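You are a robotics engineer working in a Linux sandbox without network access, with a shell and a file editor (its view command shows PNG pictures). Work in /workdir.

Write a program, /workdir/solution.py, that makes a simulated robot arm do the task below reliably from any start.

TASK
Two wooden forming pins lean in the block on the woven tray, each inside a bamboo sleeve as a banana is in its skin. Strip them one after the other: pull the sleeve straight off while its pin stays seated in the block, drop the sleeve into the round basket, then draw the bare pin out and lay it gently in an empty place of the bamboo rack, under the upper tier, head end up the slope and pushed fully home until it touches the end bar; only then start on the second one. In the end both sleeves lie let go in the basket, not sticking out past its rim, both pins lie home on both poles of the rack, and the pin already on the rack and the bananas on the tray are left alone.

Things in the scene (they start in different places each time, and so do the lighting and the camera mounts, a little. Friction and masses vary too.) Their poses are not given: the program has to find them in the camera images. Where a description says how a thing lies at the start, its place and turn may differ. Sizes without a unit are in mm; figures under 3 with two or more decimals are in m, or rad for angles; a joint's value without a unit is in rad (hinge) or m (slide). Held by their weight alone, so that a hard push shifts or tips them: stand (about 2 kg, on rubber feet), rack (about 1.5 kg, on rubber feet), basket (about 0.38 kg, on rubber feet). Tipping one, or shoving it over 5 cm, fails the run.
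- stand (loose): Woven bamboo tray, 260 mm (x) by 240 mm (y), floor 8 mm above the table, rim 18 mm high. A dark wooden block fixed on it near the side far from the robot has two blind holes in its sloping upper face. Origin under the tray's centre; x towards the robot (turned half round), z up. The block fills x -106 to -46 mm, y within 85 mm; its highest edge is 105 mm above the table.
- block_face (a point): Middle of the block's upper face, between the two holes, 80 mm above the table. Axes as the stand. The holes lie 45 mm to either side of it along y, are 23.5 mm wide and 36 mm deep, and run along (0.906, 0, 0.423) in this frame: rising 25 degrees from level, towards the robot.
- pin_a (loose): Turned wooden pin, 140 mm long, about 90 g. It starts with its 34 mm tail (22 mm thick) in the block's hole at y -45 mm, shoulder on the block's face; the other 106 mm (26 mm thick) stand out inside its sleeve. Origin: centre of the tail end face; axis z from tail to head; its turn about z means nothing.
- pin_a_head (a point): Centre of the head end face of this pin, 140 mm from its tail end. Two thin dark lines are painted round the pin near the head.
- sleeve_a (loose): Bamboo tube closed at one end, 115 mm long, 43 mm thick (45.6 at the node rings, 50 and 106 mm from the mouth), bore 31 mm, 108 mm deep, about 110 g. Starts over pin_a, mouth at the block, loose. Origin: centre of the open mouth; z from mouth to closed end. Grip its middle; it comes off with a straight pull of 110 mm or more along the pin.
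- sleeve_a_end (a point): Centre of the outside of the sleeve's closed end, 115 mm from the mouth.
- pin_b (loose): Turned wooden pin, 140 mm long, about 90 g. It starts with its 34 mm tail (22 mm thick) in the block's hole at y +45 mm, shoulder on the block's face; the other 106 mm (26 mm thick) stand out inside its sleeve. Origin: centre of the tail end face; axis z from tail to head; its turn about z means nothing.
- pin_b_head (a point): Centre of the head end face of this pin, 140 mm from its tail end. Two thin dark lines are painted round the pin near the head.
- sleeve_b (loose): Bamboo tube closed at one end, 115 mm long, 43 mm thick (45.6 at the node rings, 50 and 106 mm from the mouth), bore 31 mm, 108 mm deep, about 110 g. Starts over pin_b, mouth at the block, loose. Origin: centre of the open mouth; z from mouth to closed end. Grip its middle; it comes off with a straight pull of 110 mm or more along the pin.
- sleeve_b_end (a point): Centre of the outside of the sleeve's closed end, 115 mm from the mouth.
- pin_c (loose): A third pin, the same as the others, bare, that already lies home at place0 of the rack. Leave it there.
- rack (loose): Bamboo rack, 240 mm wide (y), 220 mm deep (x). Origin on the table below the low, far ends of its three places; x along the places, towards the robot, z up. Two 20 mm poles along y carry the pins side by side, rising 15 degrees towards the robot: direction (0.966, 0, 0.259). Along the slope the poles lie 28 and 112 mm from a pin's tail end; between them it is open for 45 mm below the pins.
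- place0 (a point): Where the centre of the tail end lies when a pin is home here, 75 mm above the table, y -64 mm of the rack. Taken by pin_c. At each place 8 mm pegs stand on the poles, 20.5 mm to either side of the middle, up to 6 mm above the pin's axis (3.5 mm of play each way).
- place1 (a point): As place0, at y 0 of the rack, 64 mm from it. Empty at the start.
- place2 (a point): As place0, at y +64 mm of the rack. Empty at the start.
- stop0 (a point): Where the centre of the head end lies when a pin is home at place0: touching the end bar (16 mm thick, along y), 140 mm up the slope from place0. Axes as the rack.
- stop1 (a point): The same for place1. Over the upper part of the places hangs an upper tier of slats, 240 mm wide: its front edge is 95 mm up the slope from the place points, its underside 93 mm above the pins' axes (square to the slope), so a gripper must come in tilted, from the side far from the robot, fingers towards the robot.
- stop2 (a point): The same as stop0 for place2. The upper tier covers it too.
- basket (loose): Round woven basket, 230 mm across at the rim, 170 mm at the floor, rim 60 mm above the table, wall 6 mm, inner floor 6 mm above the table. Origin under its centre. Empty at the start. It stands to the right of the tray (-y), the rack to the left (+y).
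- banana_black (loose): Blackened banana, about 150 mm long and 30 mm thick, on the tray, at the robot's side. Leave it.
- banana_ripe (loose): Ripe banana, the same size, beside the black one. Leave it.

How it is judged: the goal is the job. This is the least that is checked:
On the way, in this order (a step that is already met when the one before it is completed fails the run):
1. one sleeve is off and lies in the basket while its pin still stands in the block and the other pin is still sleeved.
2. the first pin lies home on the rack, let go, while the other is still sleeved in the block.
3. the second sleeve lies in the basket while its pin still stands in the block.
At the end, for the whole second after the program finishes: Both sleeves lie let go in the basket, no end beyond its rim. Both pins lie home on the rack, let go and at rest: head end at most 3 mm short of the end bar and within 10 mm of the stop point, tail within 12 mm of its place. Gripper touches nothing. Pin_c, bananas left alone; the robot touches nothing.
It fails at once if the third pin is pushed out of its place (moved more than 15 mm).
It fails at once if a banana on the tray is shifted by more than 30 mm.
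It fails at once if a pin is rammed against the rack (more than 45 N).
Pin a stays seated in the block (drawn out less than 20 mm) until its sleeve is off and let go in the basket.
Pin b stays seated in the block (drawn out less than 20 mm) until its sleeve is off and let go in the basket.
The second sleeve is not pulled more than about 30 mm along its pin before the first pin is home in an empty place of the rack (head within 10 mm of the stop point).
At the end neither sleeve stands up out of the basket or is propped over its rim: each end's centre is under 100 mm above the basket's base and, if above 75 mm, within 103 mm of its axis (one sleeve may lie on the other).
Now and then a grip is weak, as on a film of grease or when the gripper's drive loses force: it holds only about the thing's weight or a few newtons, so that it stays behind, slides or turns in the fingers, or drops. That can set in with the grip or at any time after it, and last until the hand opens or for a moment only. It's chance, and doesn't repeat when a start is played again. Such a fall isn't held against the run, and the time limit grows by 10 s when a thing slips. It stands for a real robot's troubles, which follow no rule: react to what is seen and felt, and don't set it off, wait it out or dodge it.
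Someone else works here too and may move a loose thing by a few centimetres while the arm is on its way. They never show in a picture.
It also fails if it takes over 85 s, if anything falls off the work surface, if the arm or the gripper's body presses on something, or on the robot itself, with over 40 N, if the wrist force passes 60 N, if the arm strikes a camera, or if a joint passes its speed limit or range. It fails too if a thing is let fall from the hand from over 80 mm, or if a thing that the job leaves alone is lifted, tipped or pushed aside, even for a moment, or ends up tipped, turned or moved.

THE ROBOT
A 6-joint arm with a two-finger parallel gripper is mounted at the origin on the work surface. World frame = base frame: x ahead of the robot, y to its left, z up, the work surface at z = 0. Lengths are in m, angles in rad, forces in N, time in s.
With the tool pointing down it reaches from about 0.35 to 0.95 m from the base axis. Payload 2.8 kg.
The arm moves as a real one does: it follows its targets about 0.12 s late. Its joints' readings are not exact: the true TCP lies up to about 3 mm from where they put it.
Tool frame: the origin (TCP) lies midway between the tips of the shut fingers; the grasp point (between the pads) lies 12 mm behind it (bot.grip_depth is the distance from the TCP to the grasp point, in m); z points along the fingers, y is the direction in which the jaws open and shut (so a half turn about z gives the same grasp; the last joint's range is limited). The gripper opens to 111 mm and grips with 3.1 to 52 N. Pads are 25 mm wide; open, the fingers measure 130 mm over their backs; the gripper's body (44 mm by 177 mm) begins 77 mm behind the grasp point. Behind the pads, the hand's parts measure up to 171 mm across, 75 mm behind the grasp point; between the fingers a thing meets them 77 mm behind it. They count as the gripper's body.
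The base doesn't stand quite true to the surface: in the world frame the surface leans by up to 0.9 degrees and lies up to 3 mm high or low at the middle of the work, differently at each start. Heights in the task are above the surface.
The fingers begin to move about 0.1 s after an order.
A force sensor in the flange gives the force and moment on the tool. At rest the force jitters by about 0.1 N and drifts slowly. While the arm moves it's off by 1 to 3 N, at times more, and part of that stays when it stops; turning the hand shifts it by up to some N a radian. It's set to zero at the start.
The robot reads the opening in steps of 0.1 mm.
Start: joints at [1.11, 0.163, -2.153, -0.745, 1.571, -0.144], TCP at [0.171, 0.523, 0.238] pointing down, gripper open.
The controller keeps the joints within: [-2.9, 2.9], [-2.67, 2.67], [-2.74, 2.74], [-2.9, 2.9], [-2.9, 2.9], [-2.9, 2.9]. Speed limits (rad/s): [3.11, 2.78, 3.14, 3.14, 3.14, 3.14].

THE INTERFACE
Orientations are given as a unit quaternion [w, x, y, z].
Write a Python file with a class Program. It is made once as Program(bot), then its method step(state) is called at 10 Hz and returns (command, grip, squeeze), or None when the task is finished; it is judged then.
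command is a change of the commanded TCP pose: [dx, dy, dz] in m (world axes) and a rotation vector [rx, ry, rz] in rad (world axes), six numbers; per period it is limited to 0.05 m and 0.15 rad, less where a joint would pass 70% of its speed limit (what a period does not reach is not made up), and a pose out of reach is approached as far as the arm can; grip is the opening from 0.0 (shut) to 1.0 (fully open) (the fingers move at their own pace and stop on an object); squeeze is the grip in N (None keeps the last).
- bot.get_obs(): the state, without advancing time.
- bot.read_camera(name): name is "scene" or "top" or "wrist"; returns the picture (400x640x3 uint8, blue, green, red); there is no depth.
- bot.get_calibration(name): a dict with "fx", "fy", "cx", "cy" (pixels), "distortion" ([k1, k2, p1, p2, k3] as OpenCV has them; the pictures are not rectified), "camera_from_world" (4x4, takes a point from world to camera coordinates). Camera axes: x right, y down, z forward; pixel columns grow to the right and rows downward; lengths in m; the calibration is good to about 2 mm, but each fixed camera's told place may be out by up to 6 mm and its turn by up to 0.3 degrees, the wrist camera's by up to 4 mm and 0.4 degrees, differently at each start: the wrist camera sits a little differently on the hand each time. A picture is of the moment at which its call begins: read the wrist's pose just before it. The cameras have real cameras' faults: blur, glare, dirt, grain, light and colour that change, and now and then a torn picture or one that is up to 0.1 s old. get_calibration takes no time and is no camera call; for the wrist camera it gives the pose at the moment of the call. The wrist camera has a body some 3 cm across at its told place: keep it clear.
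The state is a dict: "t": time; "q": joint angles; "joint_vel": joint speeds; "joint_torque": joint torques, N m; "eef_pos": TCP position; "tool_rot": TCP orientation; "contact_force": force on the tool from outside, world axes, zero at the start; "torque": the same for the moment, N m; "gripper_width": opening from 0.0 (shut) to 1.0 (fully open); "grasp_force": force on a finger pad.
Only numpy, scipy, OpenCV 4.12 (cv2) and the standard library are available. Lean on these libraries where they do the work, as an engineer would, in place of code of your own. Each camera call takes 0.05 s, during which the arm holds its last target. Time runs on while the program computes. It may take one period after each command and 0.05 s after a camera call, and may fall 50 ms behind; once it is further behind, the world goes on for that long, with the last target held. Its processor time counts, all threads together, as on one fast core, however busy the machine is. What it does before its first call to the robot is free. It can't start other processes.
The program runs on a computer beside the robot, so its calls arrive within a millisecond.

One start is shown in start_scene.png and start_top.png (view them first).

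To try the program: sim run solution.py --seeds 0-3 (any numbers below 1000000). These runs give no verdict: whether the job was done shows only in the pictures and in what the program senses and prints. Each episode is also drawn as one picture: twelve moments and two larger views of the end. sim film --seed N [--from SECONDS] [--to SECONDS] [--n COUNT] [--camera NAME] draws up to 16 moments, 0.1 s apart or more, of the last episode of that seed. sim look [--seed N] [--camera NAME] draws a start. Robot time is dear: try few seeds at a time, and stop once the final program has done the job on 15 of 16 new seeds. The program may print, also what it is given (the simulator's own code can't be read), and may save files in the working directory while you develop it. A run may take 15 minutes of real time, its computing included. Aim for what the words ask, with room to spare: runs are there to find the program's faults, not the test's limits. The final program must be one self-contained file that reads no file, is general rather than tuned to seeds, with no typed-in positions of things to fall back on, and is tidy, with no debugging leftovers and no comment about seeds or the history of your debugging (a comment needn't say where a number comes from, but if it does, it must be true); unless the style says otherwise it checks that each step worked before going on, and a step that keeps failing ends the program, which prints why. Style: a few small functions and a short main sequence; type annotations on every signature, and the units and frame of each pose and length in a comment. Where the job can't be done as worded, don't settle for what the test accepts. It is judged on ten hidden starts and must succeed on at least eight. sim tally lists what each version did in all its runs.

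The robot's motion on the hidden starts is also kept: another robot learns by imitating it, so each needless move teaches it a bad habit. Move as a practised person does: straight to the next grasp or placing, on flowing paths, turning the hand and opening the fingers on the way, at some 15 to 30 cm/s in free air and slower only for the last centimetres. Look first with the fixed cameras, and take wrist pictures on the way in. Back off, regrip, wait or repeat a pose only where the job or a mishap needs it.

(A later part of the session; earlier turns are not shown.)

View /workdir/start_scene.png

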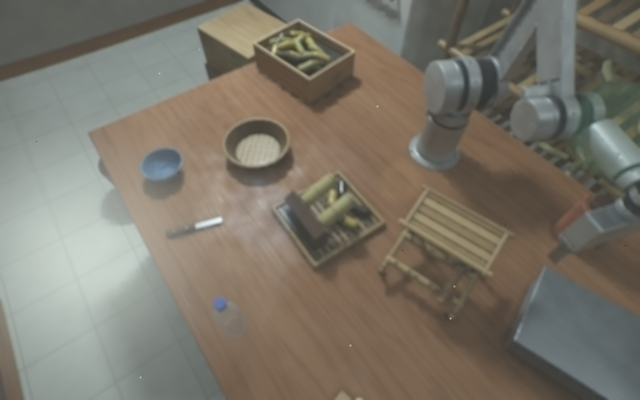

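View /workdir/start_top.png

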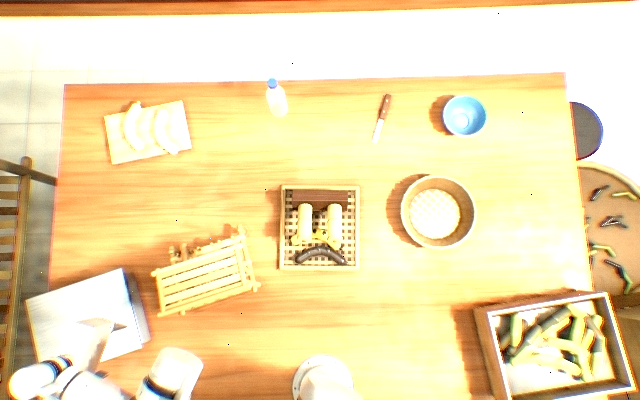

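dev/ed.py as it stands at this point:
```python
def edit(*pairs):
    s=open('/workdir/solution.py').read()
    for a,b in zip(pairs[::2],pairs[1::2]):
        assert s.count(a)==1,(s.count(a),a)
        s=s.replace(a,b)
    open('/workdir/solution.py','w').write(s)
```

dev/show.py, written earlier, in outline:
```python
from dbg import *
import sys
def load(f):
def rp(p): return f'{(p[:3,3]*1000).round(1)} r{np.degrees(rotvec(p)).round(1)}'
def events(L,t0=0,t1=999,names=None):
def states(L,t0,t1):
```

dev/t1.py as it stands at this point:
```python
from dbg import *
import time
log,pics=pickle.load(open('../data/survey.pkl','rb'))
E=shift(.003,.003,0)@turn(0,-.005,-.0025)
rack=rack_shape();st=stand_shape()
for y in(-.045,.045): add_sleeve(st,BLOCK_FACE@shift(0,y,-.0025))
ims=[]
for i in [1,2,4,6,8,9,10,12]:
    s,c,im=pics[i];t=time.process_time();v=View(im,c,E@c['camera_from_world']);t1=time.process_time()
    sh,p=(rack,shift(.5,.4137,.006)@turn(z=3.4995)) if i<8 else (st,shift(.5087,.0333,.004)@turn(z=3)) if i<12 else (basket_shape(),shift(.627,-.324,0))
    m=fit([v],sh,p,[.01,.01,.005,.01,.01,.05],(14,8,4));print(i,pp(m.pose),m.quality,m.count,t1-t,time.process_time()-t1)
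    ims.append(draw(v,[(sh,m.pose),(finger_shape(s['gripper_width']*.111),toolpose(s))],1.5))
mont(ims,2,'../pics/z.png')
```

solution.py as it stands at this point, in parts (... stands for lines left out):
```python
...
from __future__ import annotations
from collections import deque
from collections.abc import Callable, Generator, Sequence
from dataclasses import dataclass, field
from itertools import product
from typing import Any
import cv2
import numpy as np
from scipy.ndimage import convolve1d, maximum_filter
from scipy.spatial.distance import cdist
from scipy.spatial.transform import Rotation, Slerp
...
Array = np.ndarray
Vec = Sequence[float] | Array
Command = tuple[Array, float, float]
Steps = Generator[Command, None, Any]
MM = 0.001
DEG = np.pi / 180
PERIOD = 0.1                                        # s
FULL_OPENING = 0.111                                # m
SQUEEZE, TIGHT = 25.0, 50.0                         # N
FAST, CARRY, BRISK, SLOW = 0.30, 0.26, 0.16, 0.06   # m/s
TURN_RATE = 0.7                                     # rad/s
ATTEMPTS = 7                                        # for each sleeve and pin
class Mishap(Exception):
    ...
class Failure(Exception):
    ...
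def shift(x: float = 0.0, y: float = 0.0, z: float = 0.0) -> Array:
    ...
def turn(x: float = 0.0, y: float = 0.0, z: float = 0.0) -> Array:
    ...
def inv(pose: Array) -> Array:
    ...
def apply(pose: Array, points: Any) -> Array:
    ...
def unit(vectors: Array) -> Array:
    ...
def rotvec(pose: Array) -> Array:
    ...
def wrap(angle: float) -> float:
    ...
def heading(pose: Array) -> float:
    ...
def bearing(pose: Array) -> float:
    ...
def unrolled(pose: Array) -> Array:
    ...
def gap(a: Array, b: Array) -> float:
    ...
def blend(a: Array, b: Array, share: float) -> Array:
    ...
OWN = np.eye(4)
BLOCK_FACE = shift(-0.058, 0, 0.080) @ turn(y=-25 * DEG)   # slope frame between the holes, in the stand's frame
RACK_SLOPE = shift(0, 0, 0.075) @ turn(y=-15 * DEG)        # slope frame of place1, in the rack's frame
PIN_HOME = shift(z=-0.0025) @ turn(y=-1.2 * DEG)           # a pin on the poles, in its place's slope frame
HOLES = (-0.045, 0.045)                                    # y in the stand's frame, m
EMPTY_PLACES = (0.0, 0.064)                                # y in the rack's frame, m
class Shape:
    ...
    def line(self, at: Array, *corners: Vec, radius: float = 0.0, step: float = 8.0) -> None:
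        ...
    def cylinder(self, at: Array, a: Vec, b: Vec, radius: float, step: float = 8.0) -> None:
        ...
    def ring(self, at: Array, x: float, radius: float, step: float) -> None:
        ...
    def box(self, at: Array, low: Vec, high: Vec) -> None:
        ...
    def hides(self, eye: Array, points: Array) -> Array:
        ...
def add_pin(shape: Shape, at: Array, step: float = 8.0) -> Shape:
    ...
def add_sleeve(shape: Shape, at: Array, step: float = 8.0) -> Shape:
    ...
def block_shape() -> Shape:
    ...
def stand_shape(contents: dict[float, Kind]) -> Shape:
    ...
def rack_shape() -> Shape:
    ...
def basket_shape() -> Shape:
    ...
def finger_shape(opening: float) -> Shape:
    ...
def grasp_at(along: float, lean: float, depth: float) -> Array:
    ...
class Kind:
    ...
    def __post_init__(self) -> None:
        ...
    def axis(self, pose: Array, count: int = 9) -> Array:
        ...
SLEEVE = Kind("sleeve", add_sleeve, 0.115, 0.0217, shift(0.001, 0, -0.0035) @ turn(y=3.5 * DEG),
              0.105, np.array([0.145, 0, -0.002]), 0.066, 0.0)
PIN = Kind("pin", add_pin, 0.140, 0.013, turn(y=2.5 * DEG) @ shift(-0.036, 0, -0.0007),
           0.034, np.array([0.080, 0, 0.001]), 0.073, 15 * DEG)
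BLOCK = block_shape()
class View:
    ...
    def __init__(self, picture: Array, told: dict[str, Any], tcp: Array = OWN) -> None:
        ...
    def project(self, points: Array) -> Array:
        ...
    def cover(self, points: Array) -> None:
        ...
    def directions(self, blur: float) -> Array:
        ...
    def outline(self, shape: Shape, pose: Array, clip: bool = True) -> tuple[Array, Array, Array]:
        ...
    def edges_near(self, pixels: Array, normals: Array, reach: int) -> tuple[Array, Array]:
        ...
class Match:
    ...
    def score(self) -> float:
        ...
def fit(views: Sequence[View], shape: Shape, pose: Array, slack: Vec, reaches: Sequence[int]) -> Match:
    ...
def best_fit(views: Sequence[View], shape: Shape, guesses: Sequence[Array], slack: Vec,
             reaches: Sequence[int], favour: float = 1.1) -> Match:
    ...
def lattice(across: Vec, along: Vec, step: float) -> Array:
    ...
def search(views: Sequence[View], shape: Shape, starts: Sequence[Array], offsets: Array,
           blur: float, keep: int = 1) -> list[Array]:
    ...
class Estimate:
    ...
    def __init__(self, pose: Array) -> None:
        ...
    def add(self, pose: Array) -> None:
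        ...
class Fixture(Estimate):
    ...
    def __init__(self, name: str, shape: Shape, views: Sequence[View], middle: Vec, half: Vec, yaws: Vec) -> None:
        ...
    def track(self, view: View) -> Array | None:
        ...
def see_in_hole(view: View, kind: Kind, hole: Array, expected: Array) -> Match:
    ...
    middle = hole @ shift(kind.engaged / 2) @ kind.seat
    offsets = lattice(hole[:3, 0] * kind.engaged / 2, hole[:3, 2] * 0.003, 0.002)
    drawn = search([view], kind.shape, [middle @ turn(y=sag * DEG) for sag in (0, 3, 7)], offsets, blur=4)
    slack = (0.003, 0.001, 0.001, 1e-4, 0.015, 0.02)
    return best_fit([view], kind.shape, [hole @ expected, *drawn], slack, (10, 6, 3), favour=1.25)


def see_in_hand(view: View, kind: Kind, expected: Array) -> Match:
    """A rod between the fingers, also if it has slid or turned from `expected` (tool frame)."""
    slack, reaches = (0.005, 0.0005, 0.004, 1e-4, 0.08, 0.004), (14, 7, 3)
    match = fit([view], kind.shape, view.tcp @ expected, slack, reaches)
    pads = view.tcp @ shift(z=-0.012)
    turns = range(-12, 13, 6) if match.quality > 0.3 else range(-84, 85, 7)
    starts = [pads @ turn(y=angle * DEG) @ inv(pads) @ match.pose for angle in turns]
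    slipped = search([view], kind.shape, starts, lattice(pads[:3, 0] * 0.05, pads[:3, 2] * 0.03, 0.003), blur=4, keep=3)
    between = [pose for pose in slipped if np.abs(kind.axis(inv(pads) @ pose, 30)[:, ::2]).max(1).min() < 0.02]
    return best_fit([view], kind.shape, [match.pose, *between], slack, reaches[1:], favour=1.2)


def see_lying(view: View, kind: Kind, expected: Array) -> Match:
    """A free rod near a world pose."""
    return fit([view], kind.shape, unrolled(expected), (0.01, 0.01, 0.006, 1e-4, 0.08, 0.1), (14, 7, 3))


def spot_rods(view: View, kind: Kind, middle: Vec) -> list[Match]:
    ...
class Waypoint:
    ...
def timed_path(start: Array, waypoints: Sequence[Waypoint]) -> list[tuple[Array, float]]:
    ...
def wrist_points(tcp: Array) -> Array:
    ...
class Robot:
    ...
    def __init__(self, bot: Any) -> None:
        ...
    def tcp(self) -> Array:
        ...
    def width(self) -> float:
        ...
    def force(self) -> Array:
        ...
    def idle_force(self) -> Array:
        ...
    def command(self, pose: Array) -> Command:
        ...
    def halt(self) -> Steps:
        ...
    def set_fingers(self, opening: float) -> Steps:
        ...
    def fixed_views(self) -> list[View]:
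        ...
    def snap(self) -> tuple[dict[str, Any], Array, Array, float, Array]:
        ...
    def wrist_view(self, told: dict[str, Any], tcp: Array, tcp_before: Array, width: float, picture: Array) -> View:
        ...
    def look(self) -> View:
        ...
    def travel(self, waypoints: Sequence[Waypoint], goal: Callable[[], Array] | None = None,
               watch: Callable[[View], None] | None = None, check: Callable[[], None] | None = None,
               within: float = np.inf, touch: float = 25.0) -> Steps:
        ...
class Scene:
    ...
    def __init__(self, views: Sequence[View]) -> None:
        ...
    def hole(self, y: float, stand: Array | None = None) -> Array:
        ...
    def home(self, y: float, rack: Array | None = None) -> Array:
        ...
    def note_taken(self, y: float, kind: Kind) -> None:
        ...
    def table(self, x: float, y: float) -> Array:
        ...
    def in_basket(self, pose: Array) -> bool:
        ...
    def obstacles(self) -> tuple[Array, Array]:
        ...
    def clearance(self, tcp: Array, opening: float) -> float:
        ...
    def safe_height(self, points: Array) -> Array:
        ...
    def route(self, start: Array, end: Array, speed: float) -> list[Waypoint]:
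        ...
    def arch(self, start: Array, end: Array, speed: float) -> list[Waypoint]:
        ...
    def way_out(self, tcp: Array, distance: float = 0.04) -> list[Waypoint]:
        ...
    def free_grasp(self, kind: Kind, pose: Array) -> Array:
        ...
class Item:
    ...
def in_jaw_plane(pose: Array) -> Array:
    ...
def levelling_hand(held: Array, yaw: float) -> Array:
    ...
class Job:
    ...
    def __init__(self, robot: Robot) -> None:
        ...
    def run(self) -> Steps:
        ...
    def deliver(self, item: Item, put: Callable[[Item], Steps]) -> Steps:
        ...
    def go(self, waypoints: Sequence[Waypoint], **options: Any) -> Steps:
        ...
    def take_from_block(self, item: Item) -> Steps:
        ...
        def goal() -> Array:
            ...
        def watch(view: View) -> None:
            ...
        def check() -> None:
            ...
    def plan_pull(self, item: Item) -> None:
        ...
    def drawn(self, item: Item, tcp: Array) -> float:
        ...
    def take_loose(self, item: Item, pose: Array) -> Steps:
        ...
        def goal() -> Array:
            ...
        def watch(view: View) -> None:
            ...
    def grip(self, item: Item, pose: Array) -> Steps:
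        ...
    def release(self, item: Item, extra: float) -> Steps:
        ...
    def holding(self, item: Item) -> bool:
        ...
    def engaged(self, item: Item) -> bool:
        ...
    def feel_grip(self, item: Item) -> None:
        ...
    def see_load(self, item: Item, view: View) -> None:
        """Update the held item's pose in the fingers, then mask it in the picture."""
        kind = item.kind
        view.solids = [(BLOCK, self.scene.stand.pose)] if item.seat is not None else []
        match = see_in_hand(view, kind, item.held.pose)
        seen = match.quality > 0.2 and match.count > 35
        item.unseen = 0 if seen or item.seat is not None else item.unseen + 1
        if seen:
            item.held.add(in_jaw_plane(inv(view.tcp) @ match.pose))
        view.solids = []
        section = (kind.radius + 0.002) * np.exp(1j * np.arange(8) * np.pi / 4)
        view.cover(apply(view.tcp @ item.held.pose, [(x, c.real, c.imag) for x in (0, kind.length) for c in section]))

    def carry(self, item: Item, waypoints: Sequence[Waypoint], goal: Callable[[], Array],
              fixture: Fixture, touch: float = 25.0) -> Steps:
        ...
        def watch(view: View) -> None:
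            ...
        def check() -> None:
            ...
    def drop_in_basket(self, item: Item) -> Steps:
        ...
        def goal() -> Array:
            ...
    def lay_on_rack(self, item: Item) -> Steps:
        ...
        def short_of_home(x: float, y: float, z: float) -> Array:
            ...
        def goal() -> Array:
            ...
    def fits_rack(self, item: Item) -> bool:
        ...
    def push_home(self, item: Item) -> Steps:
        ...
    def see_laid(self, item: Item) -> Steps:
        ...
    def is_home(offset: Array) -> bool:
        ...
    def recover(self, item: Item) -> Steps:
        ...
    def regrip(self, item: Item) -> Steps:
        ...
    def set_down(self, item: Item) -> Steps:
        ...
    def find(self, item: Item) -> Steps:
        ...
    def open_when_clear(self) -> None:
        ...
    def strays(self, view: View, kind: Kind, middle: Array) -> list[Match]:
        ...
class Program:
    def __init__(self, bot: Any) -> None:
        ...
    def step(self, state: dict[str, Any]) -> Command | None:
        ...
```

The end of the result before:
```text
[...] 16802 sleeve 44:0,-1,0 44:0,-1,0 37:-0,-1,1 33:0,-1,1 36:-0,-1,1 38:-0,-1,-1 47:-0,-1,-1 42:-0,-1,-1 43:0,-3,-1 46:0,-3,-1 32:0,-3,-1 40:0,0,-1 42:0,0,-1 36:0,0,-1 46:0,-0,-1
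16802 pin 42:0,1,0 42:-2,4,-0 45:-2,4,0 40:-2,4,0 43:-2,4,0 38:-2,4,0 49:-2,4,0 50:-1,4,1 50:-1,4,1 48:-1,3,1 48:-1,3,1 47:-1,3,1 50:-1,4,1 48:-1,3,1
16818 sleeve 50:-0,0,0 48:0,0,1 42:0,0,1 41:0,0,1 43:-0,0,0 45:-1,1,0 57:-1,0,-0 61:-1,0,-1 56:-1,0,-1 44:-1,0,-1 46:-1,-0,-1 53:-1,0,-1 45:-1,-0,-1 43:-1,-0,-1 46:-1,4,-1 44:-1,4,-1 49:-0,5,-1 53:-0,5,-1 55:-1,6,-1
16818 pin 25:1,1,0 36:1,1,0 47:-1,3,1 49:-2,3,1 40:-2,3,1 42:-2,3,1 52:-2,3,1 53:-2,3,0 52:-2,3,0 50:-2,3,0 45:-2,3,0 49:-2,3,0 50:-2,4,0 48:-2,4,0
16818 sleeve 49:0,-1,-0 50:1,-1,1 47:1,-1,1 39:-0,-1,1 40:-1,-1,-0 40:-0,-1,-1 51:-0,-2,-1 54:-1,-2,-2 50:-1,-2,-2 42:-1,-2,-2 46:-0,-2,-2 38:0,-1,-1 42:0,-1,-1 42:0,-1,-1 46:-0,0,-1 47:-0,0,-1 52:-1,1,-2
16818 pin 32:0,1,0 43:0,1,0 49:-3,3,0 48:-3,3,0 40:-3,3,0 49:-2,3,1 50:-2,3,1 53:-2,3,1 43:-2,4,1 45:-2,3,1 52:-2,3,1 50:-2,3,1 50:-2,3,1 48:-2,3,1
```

```bash
cd /workdir/dev; python3 - <<'E'
from ed import edit
s=open('/workdir/solution.py').read()
a=s.index('def see_in_hand');b=s.index('def see_lying')
edit(s[a:b],'''def see_in_hand(view: View, kind: Kind, gripped: Array) -> Match:
    """A rod between the fingers. One picture tells its pitch poorly, so it is taken to have
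    turned from how it was `gripped` (tool frame) only if that fits much better."""
    pads, pose = view.tcp @ shift(z=-0.012), view.tcp @ gripped
    slid = search([view], kind.shape, [pose], lattice(pose[:3, 0] * 0.05, pose[:3, 2] * 0.001, 0.001), blur=2.5, keep=2)
    fits = [fit([view], kind.shape, guess, (0.004, 0.0005, 0.0015, 1e-4, 0.02, 0.004), (10, 6, 3)) for guess in [pose, *slid]]
    straight = max(fits, key=lambda m: m.score * (1.2 if gap(m.pose, pose) < 0.012 else 1.0))
    if straight.quality > 0.3:
        return straight
    starts = [pads @ turn(y=angle * DEG) @ inv(pads) @ pose for angle in range(-84, 85, 7)]
    guesses = search([view], kind.shape, starts, lattice(pads[:3, 0] * 0.05, pads[:3, 2] * 0.03, 0.003), blur=2.5, keep=4)
    between = [guess for guess in guesses if np.abs(kind.axis(inv(pads) @ guess, 30)[:, ::2]).max(1).min() < 0.02]
    fits = [fit([view], kind.shape, guess, (0.005, 0.0005, 0.004, 1e-4, 0.08, 0.004), (10, 6, 3)) for guess in between]
    return max([straight, *(m for m in fits if m.score > 1.5 * straight.score)], key=lambda m: m.score)


''','see_in_hand(view, kind, item.held.pose)','see_in_hand(view, kind, item.gripped)')
E
cat > t6.py <<'E'
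from show import *
for f in sys.argv[1:]:
    L=load(f);prev=None;out=[]
    for t,n,i,a in L['ev']:
        if n=='GRIP':
            if out: print(f,kind.name,' '.join(out))
            prev=None;out=[];kind=PIN if a[0]=='pin' else SLEEVE
        if n=='in_hand':
            _,s,c,b=L['pics'][i];tcp=toolpose(s)
            if prev is None: g=in_jaw_plane(inv(tcp)@a['pose']);prev=1
            if a['n']<45: continue
            v=View(cv2.imdecode(b,1),c,tcp);v.camera_from_world=a['cam'];v.clear[-45:]=0;w=s['gripper_width']*.111
            for side in(-1,1): v.cover(apply(tcp,[(x,side*(w/2+y*MM),z*MM) for x in(-.014,.014) for y,z in((-1.5,2),(9,2),(-1.5,-90),(15,-90))]))
            m=see_in_hand(v,kind,g)
            r=inv(tcp)@m.pose@kind.grasp;out.append(f'{m.quality*100:.0f}:{r[0,3]*1e3:.0f},{r[2,3]*1e3:.0f},{np.degrees(rotvec(r)[1]):.0f}')
    print(f,kind.name,' '.join(out))
E
python3 t6.py 17154 17200 16812 16843;  python3 - <<'E'
from show import *
L=load('17154');ims=[]
for t,n,i,a in L['ev']:
    if n=='laid' or (n=='in_hole' and i in(114,116)):
        _,s,c,b=L['pics'][i];im=cv2.imdecode(b,1);v=View(im,c);v.camera_from_world=a['cam']
        ims.append(draw(v,im,[(PIN.shape,a['pose'])],3)[:,900:1400])
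mont(ims,4,'../pics/z.png')
E
```

View /workdir/pics/z.png

```text
17154 sleeve 38:1,0,1 35:-0,-1,-0 38:9,-2,0 37:0,-0,1 38:0,-0,0 41:0,-0,0 48:-0,-1,-1 49:-0,-1,-1 48:0,-1,-1 44:2,1,1 42:0,-0,-0 42:1,1,1 40:-0,-0,-1 42:0,0,-0 39:0,-0,-0 37:0,-0,-0 37:2,1,1 35:0,1,-0 38:0,0,-0 37:0,1,-0 33:0,0,-0 37:0,-1,-1
17154 pin 34:-5,1,-1 41:-5,1,-1 44:-5,1,-0 44:-5,1,-0 38:-5,1,-0 50:-5,1,-0 11:48,-13,0
17154 pin 49:-0,8,-2 48:-0,8,-2 49:-0,7,-2 52:-0,7,-2 46:-0,7,-2 43:-0,8,-3 38:-0,8,-2 43:0,6,-2 46:-0,7,-2 43:-0,7,-2 44:-0,7,-2 45:-0,7,-2 49:0,7,-2
17154 sleeve 37:0,-1,-1 35:-0,-2,-1 33:-0,-1,0 35:0,-1,0 32:-0,-1,-1 34:0,-2,-1 39:1,-1,-1 40:1,-1,-1 43:0,-1,-1 44:0,-1,-1 42:0,-1,-1 44:1,-0,-1 46:0,0,-1 18:2,-1,-1 27:-9,24,57
17154 pin 35:-6,4,0 34:-5,3,0 30:-5,2,1 33:-5,2,0 31:-5,2,1 33:-5,2,1 33:-5,2,1 33:-5,2,1 37:-5,2,1 37:-5,2,1 38:-5,2,1 45:-5,2,1 42:-5,2,1 34:-5,3,1 47:-5,2,1 44:-5,2,1 41:-5,2,1 42:-5,2,1
17200 sleeve 37:-1,-3,-2 35:0,-1,0 26:10,-2,-0 29:2,0,1 30:2,0,1 26:10,-1,0 36:0,-1,-1 42:0,-1,-1 41:1,-1,-0 41:0,-1,-0 39:1,-1,-0 45:1,-1,-1 43:1,-1,-1 35:1,-1,-1 10:45,1,1
17200 sleeve 40:0,-1,-0 38:0,-1,-1 35:1,-1,-0 37:1,-0,-0 37:1,-0,-0 35:1,-0,0 40:1,-0,0 43:1,-0,0 46:1,-1,-0 45:1,-0,-0 41:1,-0,-0 44:1,-1,-0
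17200 pin 29:-3,3,1 36:-3,3,1 37:-3,3,1 28:-3,4,1 26:-3,2,1 29:-3,1,1 35:-3,1,0 30:-3,2,0 31:-3,2,0 32:-3,2,0 31:-3,2,0 36:-3,3,1 33:-3,2,1 33:-3,3,1
17200 sleeve 32:1,2,1 30:-1,0,-1 29:0,1,0 29:1,1,1 31:2,0,1 32:1,0,1 35:0,-0,-1 35:0,0,-1 36:0,-1,-1 33:1,-1,-1 28:-24,16,-27 8:-27,1,0
17200 sleeve 40:36,12,1 41:36,12,1 40:36,12,1 40:36,12,1 40:36,11,1 35:36,11,1 39:36,11,1 44:36,11,1 43:36,12,1 38:36,12,1 36:36,12,1
17200 pin 25:-3,3,1 24:-3,3,1 25:1,0,2 25:-3,3,1 27:-2,3,1 38:1,4,7 21:-3,3,1 22:-3,0,1 23:-3,3,1 23:-4,3,1 22:-3,0,1 25:-3,-0,1 31:-3,-0,1 25:-3,3,1 29:-4,3,1 28:-4,3,1 27:-3,3,1 27:-3,3,1
16812 sleeve 39:1,-1,-0 41:1,-0,1 30:0,-0,0 34:1,-0,1 36:0,-0,-0 35:1,-0,0 43:-0,1,0 49:-0,1,0 46:-0,2,0 49:0,1,0 51:0,1,0 42:0,1,0 42:0,1,1 32:0,0,-0 36:0,1,0 41:0,1,0 38:-0,1,-0 36:-0,0,-0 35:-0,1,-0
16812 pin 30:-3,2,0 44:-3,2,0 39:-3,2,-1 35:-3,2,-0 41:-3,2,0 41:-3,2,-0 38:-3,2,0 41:-3,2,-1 34:-3,1,-0 35:-3,2,-0 42:-3,3,-0 39:-3,2,-0 40:-3,2,-0 40:-3,1,-0
16812 sleeve 43:0,-3,-3 47:0,-0,-0 34:-1,-0,-1 36:-0,-1,-1 44:0,-1,-1 53:0,-2,-2 46:-0,-2,-2 47:-0,0,-0 44:0,-2,-2 37:-0,-0,-1 32:1,-2,-2 45:1,-2,-1 37:0,-2,-2 38:0,-2,-1 34:0,-2,-2
16812 pin 36:-0,0,-1 34:-1,-0,-1 34:-1,-0,-1 35:-0,-0,-1 39:-0,0,-0 36:0,-0,-0 42:-0,0,-1 35:-1,0,-1 29:-0,1,-0 31:-0,-1,-1 32:-0,1,-0 37:-1,-0,-1 37:-0,-0,-1
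16843 sleeve 32:-2,-0,1 36:1,-0,1 36:0,-1,1 34:0,-1,1 28:2,1,2 36:3,3,3 37:2,3,2 37:8,1,0 38:3,3,2 36:2,3,2 37:-1,2,1 33:3,3,2 35:3,3,2 28:3,2,2 33:3,2,2 38:2,2,1 39:2,2,2 40:3,3,2 44:3,2,2
16843 pin 37:1,2,0 39:1,2,1 45:1,3,1 39:1,2,1 43:1,2,1 46:1,3,1 48:1,3,1 43:1,2,1 42:1,3,1 45:1,3,1 39:1,3,1 42:1,3,1 43:1,3,1 41:1,3,1
16843 sleeve 32:2,-3,-1 30:-0,-2,0 31:-0,-2,0 34:1,-2,-1 37:-0,-2,-1 44:0,-1,-0 49:-1,-2,-1 44:-0,-2,-1 36:-0,-2,-1 41:0,-2,-1 34:0,-0,-0 34:1,-0,0 33:0,-0,-0 40:0,-2,-1 41:-0,1,-0 38:0,-3,-1
16843 pin 35:-4,3,0 36:-4,3,1 31:-3,2,1 28:-4,2,1 30:-3,2,1 30:-3,2,1 45:-3,2,1 41:-4,2,1 40:-3,2,1 38:-4,2,1 40:-4,2,1 41:-4,2,1 39:-4,2,1
```

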